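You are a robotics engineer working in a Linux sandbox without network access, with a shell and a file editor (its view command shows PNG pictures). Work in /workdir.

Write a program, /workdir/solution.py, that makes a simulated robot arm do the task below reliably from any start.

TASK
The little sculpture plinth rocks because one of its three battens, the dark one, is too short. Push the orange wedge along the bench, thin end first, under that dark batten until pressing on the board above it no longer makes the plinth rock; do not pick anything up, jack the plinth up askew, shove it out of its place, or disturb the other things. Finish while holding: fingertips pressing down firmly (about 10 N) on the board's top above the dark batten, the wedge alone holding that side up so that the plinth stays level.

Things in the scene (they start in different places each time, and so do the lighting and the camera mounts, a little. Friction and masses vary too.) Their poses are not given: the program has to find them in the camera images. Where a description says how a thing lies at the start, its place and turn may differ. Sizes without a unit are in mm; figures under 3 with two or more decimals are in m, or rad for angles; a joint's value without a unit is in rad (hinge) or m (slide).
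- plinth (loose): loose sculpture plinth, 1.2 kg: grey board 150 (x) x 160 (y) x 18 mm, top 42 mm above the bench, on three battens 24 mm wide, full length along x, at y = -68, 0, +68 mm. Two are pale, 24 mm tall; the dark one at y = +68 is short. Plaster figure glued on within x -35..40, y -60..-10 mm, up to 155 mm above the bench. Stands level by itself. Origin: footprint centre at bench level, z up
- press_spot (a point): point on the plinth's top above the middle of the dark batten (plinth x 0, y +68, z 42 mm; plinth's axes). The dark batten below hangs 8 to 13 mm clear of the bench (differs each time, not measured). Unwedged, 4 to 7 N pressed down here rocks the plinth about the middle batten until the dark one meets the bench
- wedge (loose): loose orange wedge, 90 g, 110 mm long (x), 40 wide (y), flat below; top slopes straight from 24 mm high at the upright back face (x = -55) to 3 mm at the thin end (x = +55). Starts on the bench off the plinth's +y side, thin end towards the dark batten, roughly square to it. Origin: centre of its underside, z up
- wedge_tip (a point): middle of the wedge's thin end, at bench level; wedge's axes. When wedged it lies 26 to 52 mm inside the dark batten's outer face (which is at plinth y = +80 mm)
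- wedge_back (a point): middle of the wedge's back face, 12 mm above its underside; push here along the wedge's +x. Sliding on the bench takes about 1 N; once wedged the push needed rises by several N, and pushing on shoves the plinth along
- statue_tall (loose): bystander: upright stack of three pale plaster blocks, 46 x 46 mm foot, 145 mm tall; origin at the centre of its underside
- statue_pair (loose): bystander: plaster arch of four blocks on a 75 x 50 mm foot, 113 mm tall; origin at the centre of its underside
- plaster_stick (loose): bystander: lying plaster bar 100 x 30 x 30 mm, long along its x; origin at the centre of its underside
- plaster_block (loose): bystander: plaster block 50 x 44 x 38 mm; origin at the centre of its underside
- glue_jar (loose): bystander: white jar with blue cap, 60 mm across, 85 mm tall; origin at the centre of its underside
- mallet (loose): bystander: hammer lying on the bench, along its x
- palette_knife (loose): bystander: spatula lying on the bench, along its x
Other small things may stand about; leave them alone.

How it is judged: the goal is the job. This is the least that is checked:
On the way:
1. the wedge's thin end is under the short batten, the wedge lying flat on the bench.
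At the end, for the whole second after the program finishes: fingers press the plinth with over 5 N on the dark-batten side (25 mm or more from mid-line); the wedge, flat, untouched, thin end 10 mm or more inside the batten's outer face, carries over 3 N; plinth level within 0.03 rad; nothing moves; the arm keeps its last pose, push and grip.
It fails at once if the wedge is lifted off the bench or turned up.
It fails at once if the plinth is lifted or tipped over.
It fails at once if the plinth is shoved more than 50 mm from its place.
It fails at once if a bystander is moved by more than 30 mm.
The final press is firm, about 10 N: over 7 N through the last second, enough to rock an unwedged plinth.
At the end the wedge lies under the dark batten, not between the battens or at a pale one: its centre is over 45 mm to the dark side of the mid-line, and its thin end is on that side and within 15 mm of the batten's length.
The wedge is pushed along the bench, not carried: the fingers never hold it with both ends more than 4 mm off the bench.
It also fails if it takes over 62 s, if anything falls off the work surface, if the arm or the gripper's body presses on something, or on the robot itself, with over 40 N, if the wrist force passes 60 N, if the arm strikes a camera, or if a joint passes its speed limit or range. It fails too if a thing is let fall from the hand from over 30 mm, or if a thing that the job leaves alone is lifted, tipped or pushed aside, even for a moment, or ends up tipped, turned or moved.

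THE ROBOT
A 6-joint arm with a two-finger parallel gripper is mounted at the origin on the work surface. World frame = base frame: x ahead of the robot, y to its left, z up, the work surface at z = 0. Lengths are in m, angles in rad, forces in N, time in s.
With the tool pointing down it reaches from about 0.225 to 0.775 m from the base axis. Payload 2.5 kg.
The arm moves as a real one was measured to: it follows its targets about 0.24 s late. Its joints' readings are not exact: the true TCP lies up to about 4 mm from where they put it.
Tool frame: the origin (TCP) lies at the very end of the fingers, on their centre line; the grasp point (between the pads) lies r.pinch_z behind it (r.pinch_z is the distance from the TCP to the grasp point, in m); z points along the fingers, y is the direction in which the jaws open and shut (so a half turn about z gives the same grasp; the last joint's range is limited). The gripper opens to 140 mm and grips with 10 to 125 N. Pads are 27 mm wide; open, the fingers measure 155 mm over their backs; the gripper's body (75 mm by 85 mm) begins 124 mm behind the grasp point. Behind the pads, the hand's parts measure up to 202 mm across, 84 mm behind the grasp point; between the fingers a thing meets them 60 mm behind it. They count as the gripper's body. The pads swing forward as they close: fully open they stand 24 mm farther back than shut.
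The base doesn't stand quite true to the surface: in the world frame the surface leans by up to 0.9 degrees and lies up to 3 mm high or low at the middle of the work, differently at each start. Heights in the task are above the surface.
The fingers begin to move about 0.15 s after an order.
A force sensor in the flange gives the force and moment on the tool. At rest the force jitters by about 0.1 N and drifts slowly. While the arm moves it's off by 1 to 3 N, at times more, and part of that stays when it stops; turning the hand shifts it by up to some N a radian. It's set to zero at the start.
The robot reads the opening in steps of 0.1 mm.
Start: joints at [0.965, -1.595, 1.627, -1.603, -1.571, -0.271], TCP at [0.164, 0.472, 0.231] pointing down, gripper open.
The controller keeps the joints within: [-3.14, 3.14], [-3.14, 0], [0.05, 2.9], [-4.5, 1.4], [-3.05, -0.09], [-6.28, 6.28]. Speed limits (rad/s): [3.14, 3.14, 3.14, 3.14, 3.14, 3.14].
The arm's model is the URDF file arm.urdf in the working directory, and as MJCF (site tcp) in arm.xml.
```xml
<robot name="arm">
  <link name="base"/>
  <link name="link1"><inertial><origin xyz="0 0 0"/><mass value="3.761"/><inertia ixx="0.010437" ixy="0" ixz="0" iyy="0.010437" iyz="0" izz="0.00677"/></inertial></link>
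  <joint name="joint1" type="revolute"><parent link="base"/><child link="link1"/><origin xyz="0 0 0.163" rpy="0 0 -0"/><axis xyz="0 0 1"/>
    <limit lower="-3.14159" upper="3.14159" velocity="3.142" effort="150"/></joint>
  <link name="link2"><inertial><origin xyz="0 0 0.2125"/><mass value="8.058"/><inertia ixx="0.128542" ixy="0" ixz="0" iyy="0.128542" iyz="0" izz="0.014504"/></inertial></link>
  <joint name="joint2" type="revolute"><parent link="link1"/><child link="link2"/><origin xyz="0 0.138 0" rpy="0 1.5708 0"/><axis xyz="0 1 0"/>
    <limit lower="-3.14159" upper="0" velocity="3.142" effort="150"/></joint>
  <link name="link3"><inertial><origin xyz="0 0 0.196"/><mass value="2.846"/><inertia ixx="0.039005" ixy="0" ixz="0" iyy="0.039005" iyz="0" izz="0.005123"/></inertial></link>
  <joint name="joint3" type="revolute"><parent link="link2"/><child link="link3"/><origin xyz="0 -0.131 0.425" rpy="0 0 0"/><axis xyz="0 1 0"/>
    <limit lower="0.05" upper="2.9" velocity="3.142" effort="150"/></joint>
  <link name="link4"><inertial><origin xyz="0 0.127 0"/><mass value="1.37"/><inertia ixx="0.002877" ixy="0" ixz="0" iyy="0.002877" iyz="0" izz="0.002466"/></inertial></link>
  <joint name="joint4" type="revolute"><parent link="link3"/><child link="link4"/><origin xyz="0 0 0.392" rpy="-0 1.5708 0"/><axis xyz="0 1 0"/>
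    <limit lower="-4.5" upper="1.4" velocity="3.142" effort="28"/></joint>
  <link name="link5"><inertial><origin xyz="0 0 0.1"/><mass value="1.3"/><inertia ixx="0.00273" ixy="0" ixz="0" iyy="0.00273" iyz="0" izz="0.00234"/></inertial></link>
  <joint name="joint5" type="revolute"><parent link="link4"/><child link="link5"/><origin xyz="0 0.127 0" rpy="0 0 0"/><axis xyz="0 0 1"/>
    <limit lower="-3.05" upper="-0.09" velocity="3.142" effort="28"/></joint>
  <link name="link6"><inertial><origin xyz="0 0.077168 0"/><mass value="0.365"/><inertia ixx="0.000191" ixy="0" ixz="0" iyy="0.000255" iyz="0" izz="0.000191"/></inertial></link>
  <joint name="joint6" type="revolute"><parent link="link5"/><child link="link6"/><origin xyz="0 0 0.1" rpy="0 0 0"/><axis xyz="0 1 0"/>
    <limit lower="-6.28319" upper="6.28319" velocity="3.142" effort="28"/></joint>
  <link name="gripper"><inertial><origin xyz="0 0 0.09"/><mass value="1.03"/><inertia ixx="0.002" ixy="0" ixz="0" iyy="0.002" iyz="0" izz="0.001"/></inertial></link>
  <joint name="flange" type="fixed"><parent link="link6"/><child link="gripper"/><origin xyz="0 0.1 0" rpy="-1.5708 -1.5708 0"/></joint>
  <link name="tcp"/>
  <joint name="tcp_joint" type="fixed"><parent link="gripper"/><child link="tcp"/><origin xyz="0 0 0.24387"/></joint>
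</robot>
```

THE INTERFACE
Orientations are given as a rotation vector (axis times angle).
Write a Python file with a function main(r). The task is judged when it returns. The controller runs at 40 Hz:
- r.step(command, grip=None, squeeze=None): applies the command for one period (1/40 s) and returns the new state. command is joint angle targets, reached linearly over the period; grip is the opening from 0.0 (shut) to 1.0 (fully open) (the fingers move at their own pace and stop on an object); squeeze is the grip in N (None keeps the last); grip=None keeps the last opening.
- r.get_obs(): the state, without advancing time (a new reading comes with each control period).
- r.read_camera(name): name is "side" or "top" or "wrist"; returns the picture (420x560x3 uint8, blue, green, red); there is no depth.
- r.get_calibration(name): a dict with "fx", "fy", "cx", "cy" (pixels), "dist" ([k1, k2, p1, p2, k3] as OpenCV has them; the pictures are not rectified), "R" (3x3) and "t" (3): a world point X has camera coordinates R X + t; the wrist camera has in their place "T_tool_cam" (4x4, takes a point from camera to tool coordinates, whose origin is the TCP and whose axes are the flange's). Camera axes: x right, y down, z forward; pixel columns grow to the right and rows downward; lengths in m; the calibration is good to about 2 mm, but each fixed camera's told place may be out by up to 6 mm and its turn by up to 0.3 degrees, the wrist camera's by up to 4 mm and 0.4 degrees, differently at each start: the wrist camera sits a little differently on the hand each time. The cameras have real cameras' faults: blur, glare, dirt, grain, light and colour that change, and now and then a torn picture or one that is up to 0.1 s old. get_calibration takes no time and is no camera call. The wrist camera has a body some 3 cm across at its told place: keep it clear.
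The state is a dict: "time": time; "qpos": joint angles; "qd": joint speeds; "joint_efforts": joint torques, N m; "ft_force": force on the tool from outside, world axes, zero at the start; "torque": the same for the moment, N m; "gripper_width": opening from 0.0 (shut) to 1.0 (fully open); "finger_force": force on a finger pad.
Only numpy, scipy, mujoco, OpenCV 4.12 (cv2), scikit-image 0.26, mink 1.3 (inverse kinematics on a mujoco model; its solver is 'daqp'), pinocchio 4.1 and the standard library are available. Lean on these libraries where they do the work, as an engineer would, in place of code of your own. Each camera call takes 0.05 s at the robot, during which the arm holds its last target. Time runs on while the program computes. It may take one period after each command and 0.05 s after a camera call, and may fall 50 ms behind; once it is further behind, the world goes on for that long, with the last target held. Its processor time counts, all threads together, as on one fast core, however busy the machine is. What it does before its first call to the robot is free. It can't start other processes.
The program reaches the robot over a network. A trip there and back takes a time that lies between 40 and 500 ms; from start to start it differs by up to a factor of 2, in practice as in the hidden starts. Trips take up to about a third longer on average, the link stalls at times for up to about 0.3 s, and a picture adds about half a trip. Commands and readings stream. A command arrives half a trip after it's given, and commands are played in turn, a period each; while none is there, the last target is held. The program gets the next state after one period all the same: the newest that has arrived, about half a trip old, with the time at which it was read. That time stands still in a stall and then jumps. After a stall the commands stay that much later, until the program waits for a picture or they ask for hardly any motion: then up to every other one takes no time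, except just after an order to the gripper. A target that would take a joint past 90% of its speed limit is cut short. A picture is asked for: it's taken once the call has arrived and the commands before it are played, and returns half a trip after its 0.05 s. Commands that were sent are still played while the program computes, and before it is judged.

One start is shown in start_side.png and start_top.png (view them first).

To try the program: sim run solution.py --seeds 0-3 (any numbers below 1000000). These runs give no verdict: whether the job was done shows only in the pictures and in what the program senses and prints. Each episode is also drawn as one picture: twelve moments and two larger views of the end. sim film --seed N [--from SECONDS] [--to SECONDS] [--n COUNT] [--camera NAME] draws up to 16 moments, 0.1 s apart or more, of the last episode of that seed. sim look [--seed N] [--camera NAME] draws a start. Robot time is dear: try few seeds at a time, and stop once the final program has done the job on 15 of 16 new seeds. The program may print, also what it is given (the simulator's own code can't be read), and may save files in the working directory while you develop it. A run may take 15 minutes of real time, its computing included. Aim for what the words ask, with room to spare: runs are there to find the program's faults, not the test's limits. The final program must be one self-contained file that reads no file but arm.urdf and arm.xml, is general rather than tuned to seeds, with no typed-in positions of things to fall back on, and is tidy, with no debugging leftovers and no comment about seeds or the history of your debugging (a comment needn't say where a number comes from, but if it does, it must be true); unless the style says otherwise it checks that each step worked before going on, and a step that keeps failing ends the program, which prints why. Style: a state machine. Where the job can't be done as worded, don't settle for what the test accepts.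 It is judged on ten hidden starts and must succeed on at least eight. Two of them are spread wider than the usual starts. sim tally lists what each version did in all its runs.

View /workdir/start_side.png

View /workdir/start_top.png

```bash
cd /workdir; ls -la; cat arm.xml; sim --help; nproc
```

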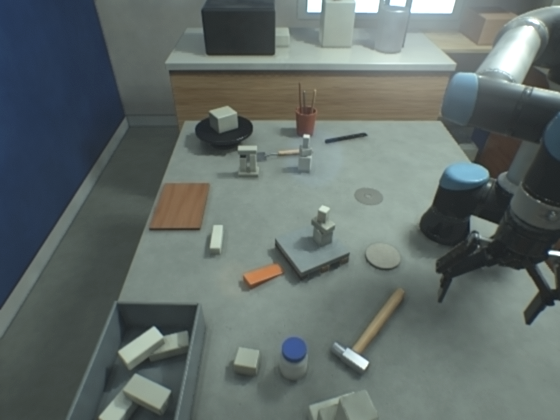

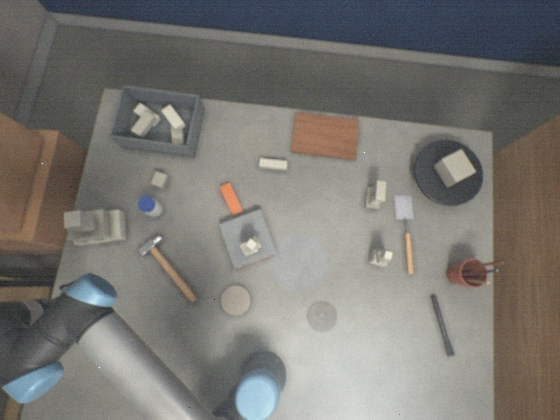

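```text
total 632
drwxr-xr-x  3 agent agent   4096 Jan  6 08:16 .
drwxr-xr-x 23 root  root    4096 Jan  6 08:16 ..
-rw-r--r--  1 agent agent   2854 Jan  1  1970 arm.urdf
-rw-r--r--  1 agent agent   1910 Jan  1  1970 arm.xml
drwxr-xr-x  2 agent agent   4096 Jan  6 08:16 pics
-rw-r--r--  1 agent agent 260482 Jan  1  1970 start_side.png
-rw-r--r--  1 agent agent 362326 Jan  1  1970 start_top.png
<mujoco model="arm">
  <compiler angle="radian" eulerseq="XYZ"/>
  <worldbody>
    <body name="link1" pos="0 0 0.163" euler="0 0 -0">
      <joint name="joint1" axis="0 0 1" range="-3.14159 3.14159" armature="2.92"/>
      <inertial pos="0 0 0" mass="3.761" fullinertia="0.010437 0.010437 0.00677 0 0 0"/>
      <body name="link2" pos="0 0.138 0" euler="0 1.5708 0">
        <joint name="joint2" axis="0 1 0" range="-3.14159 0" armature="2.93"/>
        <inertial pos="0 0 0.2125" mass="8.058" fullinertia="0.128542 0.128542 0.014504 0 0 0"/>
        <body name="link3" pos="0 -0.131 0.425" euler="0 0 0">
          <joint name="joint3" axis="0 1 0" range="0.05 2.9" armature="2.59"/>
          <inertial pos="0 0 0.196" mass="2.846" fullinertia="0.039005 0.039005 0.005123 0 0 0"/>
          <body name="link4" pos="0 0 0.392" euler="-0 1.5708 0">
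            <joint name="joint4" axis="0 1 0" range="-4.5 1.4" armature="0.304"/>
            <inertial pos="0 0.127 0" mass="1.37" fullinertia="0.002877 0.002877 0.002466 0 0 0"/>
            <body name="link5" pos="0 0.127 0" euler="0 0 0">
              <joint name="joint5" axis="0 0 1" range="-3.05 -0.09" armature="0.299"/>
              <inertial pos="0 0 0.1" mass="1.3" fullinertia="0.00273 0.00273 0.00234 0 0 0"/>
              <body name="link6" pos="0 0 0.1" euler="0 0 0">
                <joint name="joint6" axis="0 1 0" range="-6.28319 6.28319" armature="0.292"/>
                <inertial pos="0 0.077168 0" mass="0.365" fullinertia="0.000191 0.000255 0.000191 0 0 0"/>
                <body name="gripper" pos="0 0.1 0" euler="-1.5708 -1.5708 0">
                  <inertial pos="0 0 0.090" mass="1.03" diaginertia="0.002 0.002 0.001"/>
                  <site name="tcp" pos="0 0 0.24387"/>
                </body>
              </body>
            </body>
          </body>
        </body>
      </body>
    </body>
  </worldbody>
</mujoco>usage: sim [-h] {run,look,film,tally} ...

positional arguments:
  {run,look,film,tally}

options:
  -h, --help            show this help message and exit
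4
```

```bash
cd /workdir; sim run --help; sim look --help; sim film --help; sim tally; ls pics; for s in 0 1 2 3 4 5 6 7; do sim look --seed $s --camera top; done; ls pics
```

```text
usage: sim run [-h] [--seeds SEEDS] [--film] program

positional arguments:
  program

options:
  -h, --help     show this help message and exit
  --seeds SEEDS
  --film
usage: sim look [-h] [--seed SEED] [--camera CAMERA]

options:
  -h, --help       show this help message and exit
  --seed SEED
  --camera CAMERA
usage: sim film [-h] [--seed SEED] [--from START] [--to STOP] [--n N]
                [--camera CAMERA]

options:
  -h, --help       show this help message and exit
  --seed SEED
  --from START
  --to STOP
  --n N
  --camera CAMERA
no runs yet
picture: /workdir/pics/look_1.png
picture: /workdir/pics/look_2.png
picture: /workdir/pics/look_3.png
picture: /workdir/pics/look_4.png
picture: /workdir/pics/look_5.png
picture: /workdir/pics/look_6.png
picture: /workdir/pics/look_7.png
picture: /workdir/pics/look_8.png
look_1.png
look_2.png
look_3.png
look_4.png
look_5.png
look_6.png
look_7.png
look_8.png
```

```bash
cd /workdir; python3 -c "
import cv2,numpy as np
im=[cv2.imread(f'pics/look_{i}.png') for i in range(1,9)]
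print(im[0].shape)
cv2.imwrite('m.png',np.vstack([np.hstack(im[i:i+3]) for i in (0,3)]+[np.hstack(im[6:]+[im[0]*0])]))"
```

View /workdir/m.png

```text
(420, 560, 3)
```

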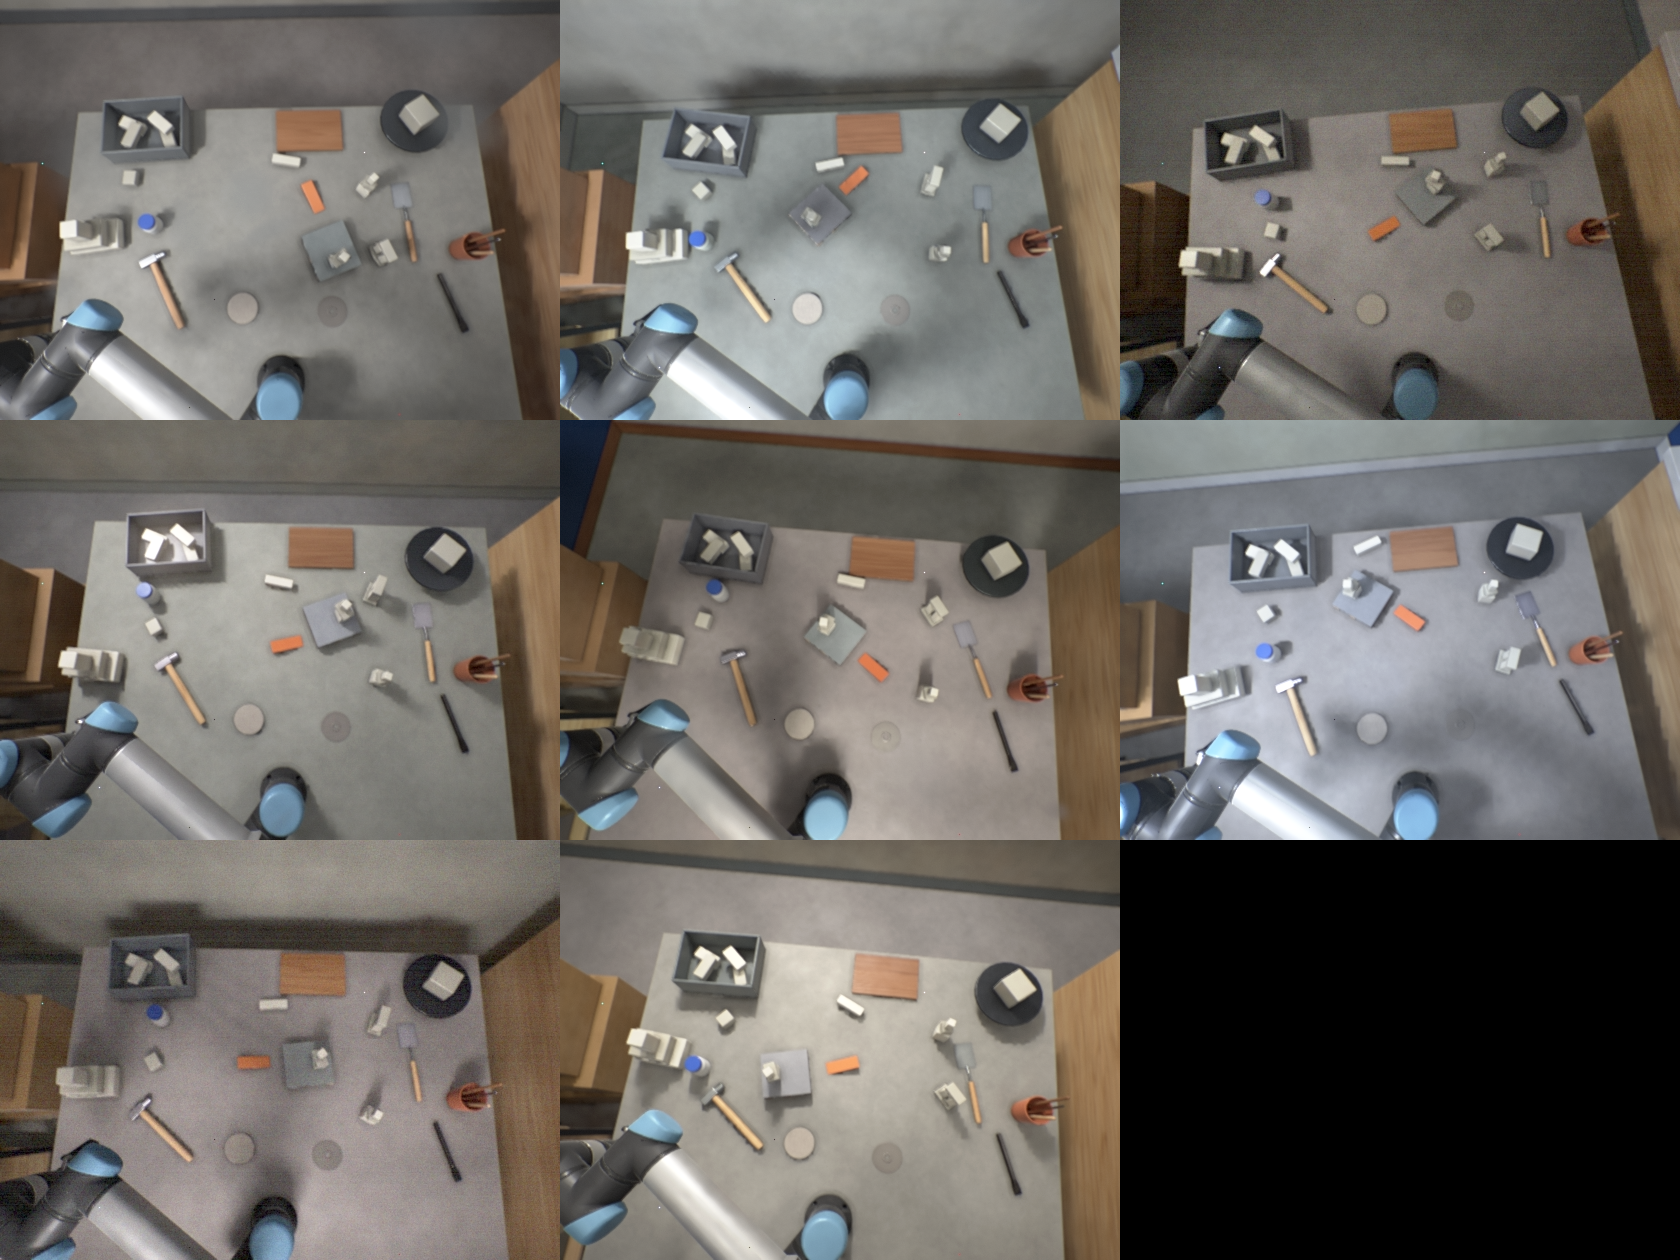

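```bash
cd /workdir; mkdir -p data; cat > probe.py <<'E'
import numpy as np, cv2, pickle, time
def main(r):
    np.set_printoptions(precision=4,suppress=True)
    o=r.get_obs(); print(o, r.pinch_z, [a for a in dir(r) if a[0]!='_'])
    d={}
    for n in ('top','side','wrist'):
        c=r.get_calibration(n); print(n,c)
        d[n]=(c,r.read_camera(n)); print(r.get_obs()['time'])
    q=np.array(o['qpos'])
    for i in range(60):
        o=r.step(q,grip=0.0)
        if i%6==0: print(o['time'],o['gripper_width'],o['ft_force'],o['finger_force'])
    d['w2']=r.read_camera('wrist')
    pickle.dump(d,open('data/probe.pkl','wb'))
    cv2.imwrite('m.png',np.hstack([d['wrist'][1],d['w2']]))
E
sim run probe.py --seeds 0
```

View /workdir/m.png

```text
seed 0: ran (3.5 s)
  peaks (forces smoothed over 0.04 s; joint_speed as a share of its limit): {'wrist_N': 0.33, 'joint_speed': 0.0}
  printed:
    {'time': 0.0, 'qpos': array([ 0.9647, -1.5945,  1.6272, -1.6035, -1.5708, -0.2713]), 'qd': array([ 0.0003, -0.0002, -0.0006, -0.0006, -0.    , -0.0005]), 'joint_efforts': array([ -0.002 , -22.922 , -23.69  ,  -2.6417,  -0.011 ,   0.0064]), 'ft_force': array([0., 0., 0.]), 'torque': array([-0.    , -0.0007,  0.0004]), 'finger_force': 0.0, 'gripper_width': 0.9998357142857142} 0.0188 ['MotionError', 'get_calibration', 'get_obs', 'pinch_z', 'read_camera', 'step']
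    top {'fx': 343.35875000000004, 'fy': 342.92125000000004, 'cx': 282.20374999999996, 'cy': 209.5175, 'dist': array([-0.0541,  0.0611, -0.001 , -0.0001, -0.0206]), 'R': array([[-0.0244, -0.9996, -0.0106],
           [-0.975 ,  0.0262, -0.2206],
           [ 0.2208,  0.0049, -0.9753]]), 't': array([-0.002 ,  0.545 ,  1.0799])}
    0.125
    side {'fx': 384.58, 'fy': 384.58, 'cx': 279.5, 'cy': 209.5, 'dist': array([-0.05,  0.06,  0.  ,  0.  ,  0.  ]), 'R': array([[-0.9997, -0.0172,  0.0167],
           [-0.0238,  0.6431, -0.7654],
           [ 0.0024, -0.7656, -0.6433]]), 't': array([0.545 , 0.0656, 1.1677])}
    0.2667
    wrist {'fx': 202.92158154859968, 'fy': 202.95617792421749, 'cx': 285.5059308072488, 'cy': 210.53097199341022, 'dist': array([0., 0., 0., 0., 0.]), 'T_tool_cam': array([[-0.0008, -0.9758, -0.2187,  0.0738],
           [ 1.    , -0.0008, -0.0003,  0.0014],
           [ 0.0001, -0.2187,  0.9758, -0.2236],
           [ 0.    ,  0.    ,  0.    ,  1.    ]])}
    0.475
    0.5 0.9998357142857142 [ 0.0028 -0.042  -0.0167] 0.0
    0.6333 0.9998357142857142 [-0.039  -0.0028 -0.1098] 0.0
    0.8 0.8401857142857142 [-0.1281  0.1549 -0.1004] 0.0
    0.95 0.5723857142857142 [-0.0097 -0.1603 -0.1   ] 0.0
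    1.0833 0.33474999999999994 [ 0.0175 -0.0329 -0.166 ] 0.0
    1.225 0.0816642857142857 [ 0.0627 -0.0727  0.1671] 0.0
    1.375 0.0 [ 0.1473 -0.0415 -0.0088] 0.0
    1.5417 0.0 [ 0.1508 -0.0171 -0.0831] 0.0
    1.6917 0.0 [ 0.0371  0.0266 -0.1659] 0.0
    1.8333 0.0 [ 0.0011 -0.063  -0.1804] 0.0
seed 0 drawn, picture: /workdir/pics/film_1_0.png
1 run
```

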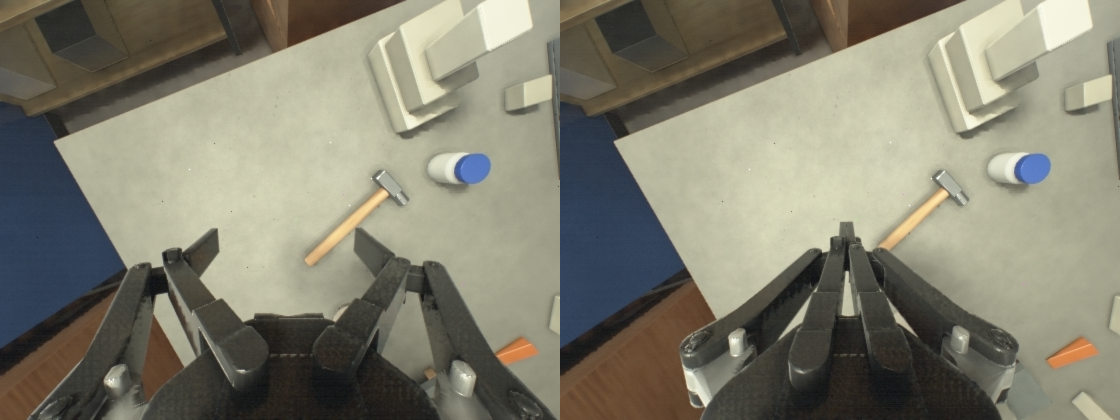

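```bash
cd /workdir; for s in 8 9 10 11 12 13; do sim look --seed $s --camera top >/dev/null; done; for s in 0 1 2 3 4 5; do sim look --seed $s --camera side >/dev/null; done; python3 -c "
import cv2,numpy as np
im=[cv2.imread(f'pics/look_{i}.png') for i in range(9,21)]
cv2.imwrite('m.png',np.vstack([np.hstack(im[i:i+3]) for i in (0,3,6,9)]))
for i in range(1,21):
    a=cv2.imread(f'pics/look_{i}.png'); h=cv2.cvtColor(cv2.GaussianBlur(a,(3,3),0),cv2.COLOR_BGR2HSV)
    m=((h[...,0]<22)&(h[...,1]>110)&(h[...,2]>70)).astype('uint8')
    n,l,s,c=cv2.connectedComponentsWithStats(m)
    print(i,[(tuple(c[k].astype(int).tolist()),int(s[k,4]),np.median(h[l==k],0).tolist()) for k in range(1,n) if s[k,4]>100 and 130<c[k,0]<440 and c[k,1]>100])
"
```

View /workdir/m.png

```text
1 [((308, 130), 2266, [12.0, 120.0, 155.0]), ((312, 195), 353, [11.0, 139.0, 224.0])]
2 [((293, 179), 318, [10.0, 143.0, 196.5])]
3 [((302, 130), 2337, [13.0, 135.0, 131.0]), ((263, 228), 369, [11.0, 162.0, 181.0])]
4 [((320, 127), 2030, [12.0, 115.0, 148.0]), ((286, 224), 358, [10.0, 153.5, 218.0])]
5 [((321, 138), 2271, [12.0, 130.0, 145.0]), ((313, 246), 380, [9.0, 160.0, 219.0])]
6 [((289, 197), 272, [9.0, 131.5, 241.0])]
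7 [((312, 133), 2363, [13.0, 126.0, 151.0]), ((253, 221), 371, [10.0, 151.0, 166.0])]
8 [((346, 144), 341, [12.0, 112.0, 192.0]), ((282, 225), 367, [13.0, 144.0, 248.0])]
9 [((302, 128), 2075, [12.0, 116.0, 133.0]), ((221, 255), 431, [10.0, 152.0, 189.0])]
10 [((250, 187), 193, [20.0, 115.0, 255.0])]
11 [((311, 127), 2183, [11.0, 119.0, 178.0]), ((259, 212), 346, [9.0, 154.0, 191.0])]
12 []
13 [((304, 130), 2264, [12.0, 124.0, 158.0]), ((281, 180), 359, [10.0, 153.0, 220.0])]
14 [((311, 130), 1356, [12.0, 114.0, 136.0]), ((235, 220), 347, [10.0, 150.0, 197.0])]
15 [((317, 118), 475, [10.0, 146.0, 105.0]), ((186, 202), 1917, [14.0, 128.0, 140.0]), ((263, 200), 313, [13.0, 154.0, 186.0])]
16 [((311, 114), 388, [10.0, 140.0, 102.0]), ((186, 202), 1581, [14.0, 118.0, 142.0]), ((240, 210), 277, [12.0, 137.0, 172.0])]
17 [((318, 116), 571, [8.0, 143.0, 112.0]), ((299, 240), 343, [11.0, 159.0, 172.0])]
18 [((317, 100), 11614, [18.0, 132.0, 113.0]), ((183, 206), 2117, [15.0, 153.0, 101.0]), ((295, 231), 388, [12.0, 175.0, 140.0]), ((373, 326), 605, [18.0, 124.0, 135.0])]
19 [((177, 208), 2382, [13.0, 160.0, 120.0]), ((304, 204), 406, [10.0, 162.0, 180.0]), ((371, 315), 796, [16.0, 128.0, 122.0])]
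20 [((310, 119), 572, [9.0, 140.0, 194.0]), ((185, 209), 1759, [12.0, 126.0, 199.0]), ((264, 221), 318, [13.0, 132.0, 255.0])]
```

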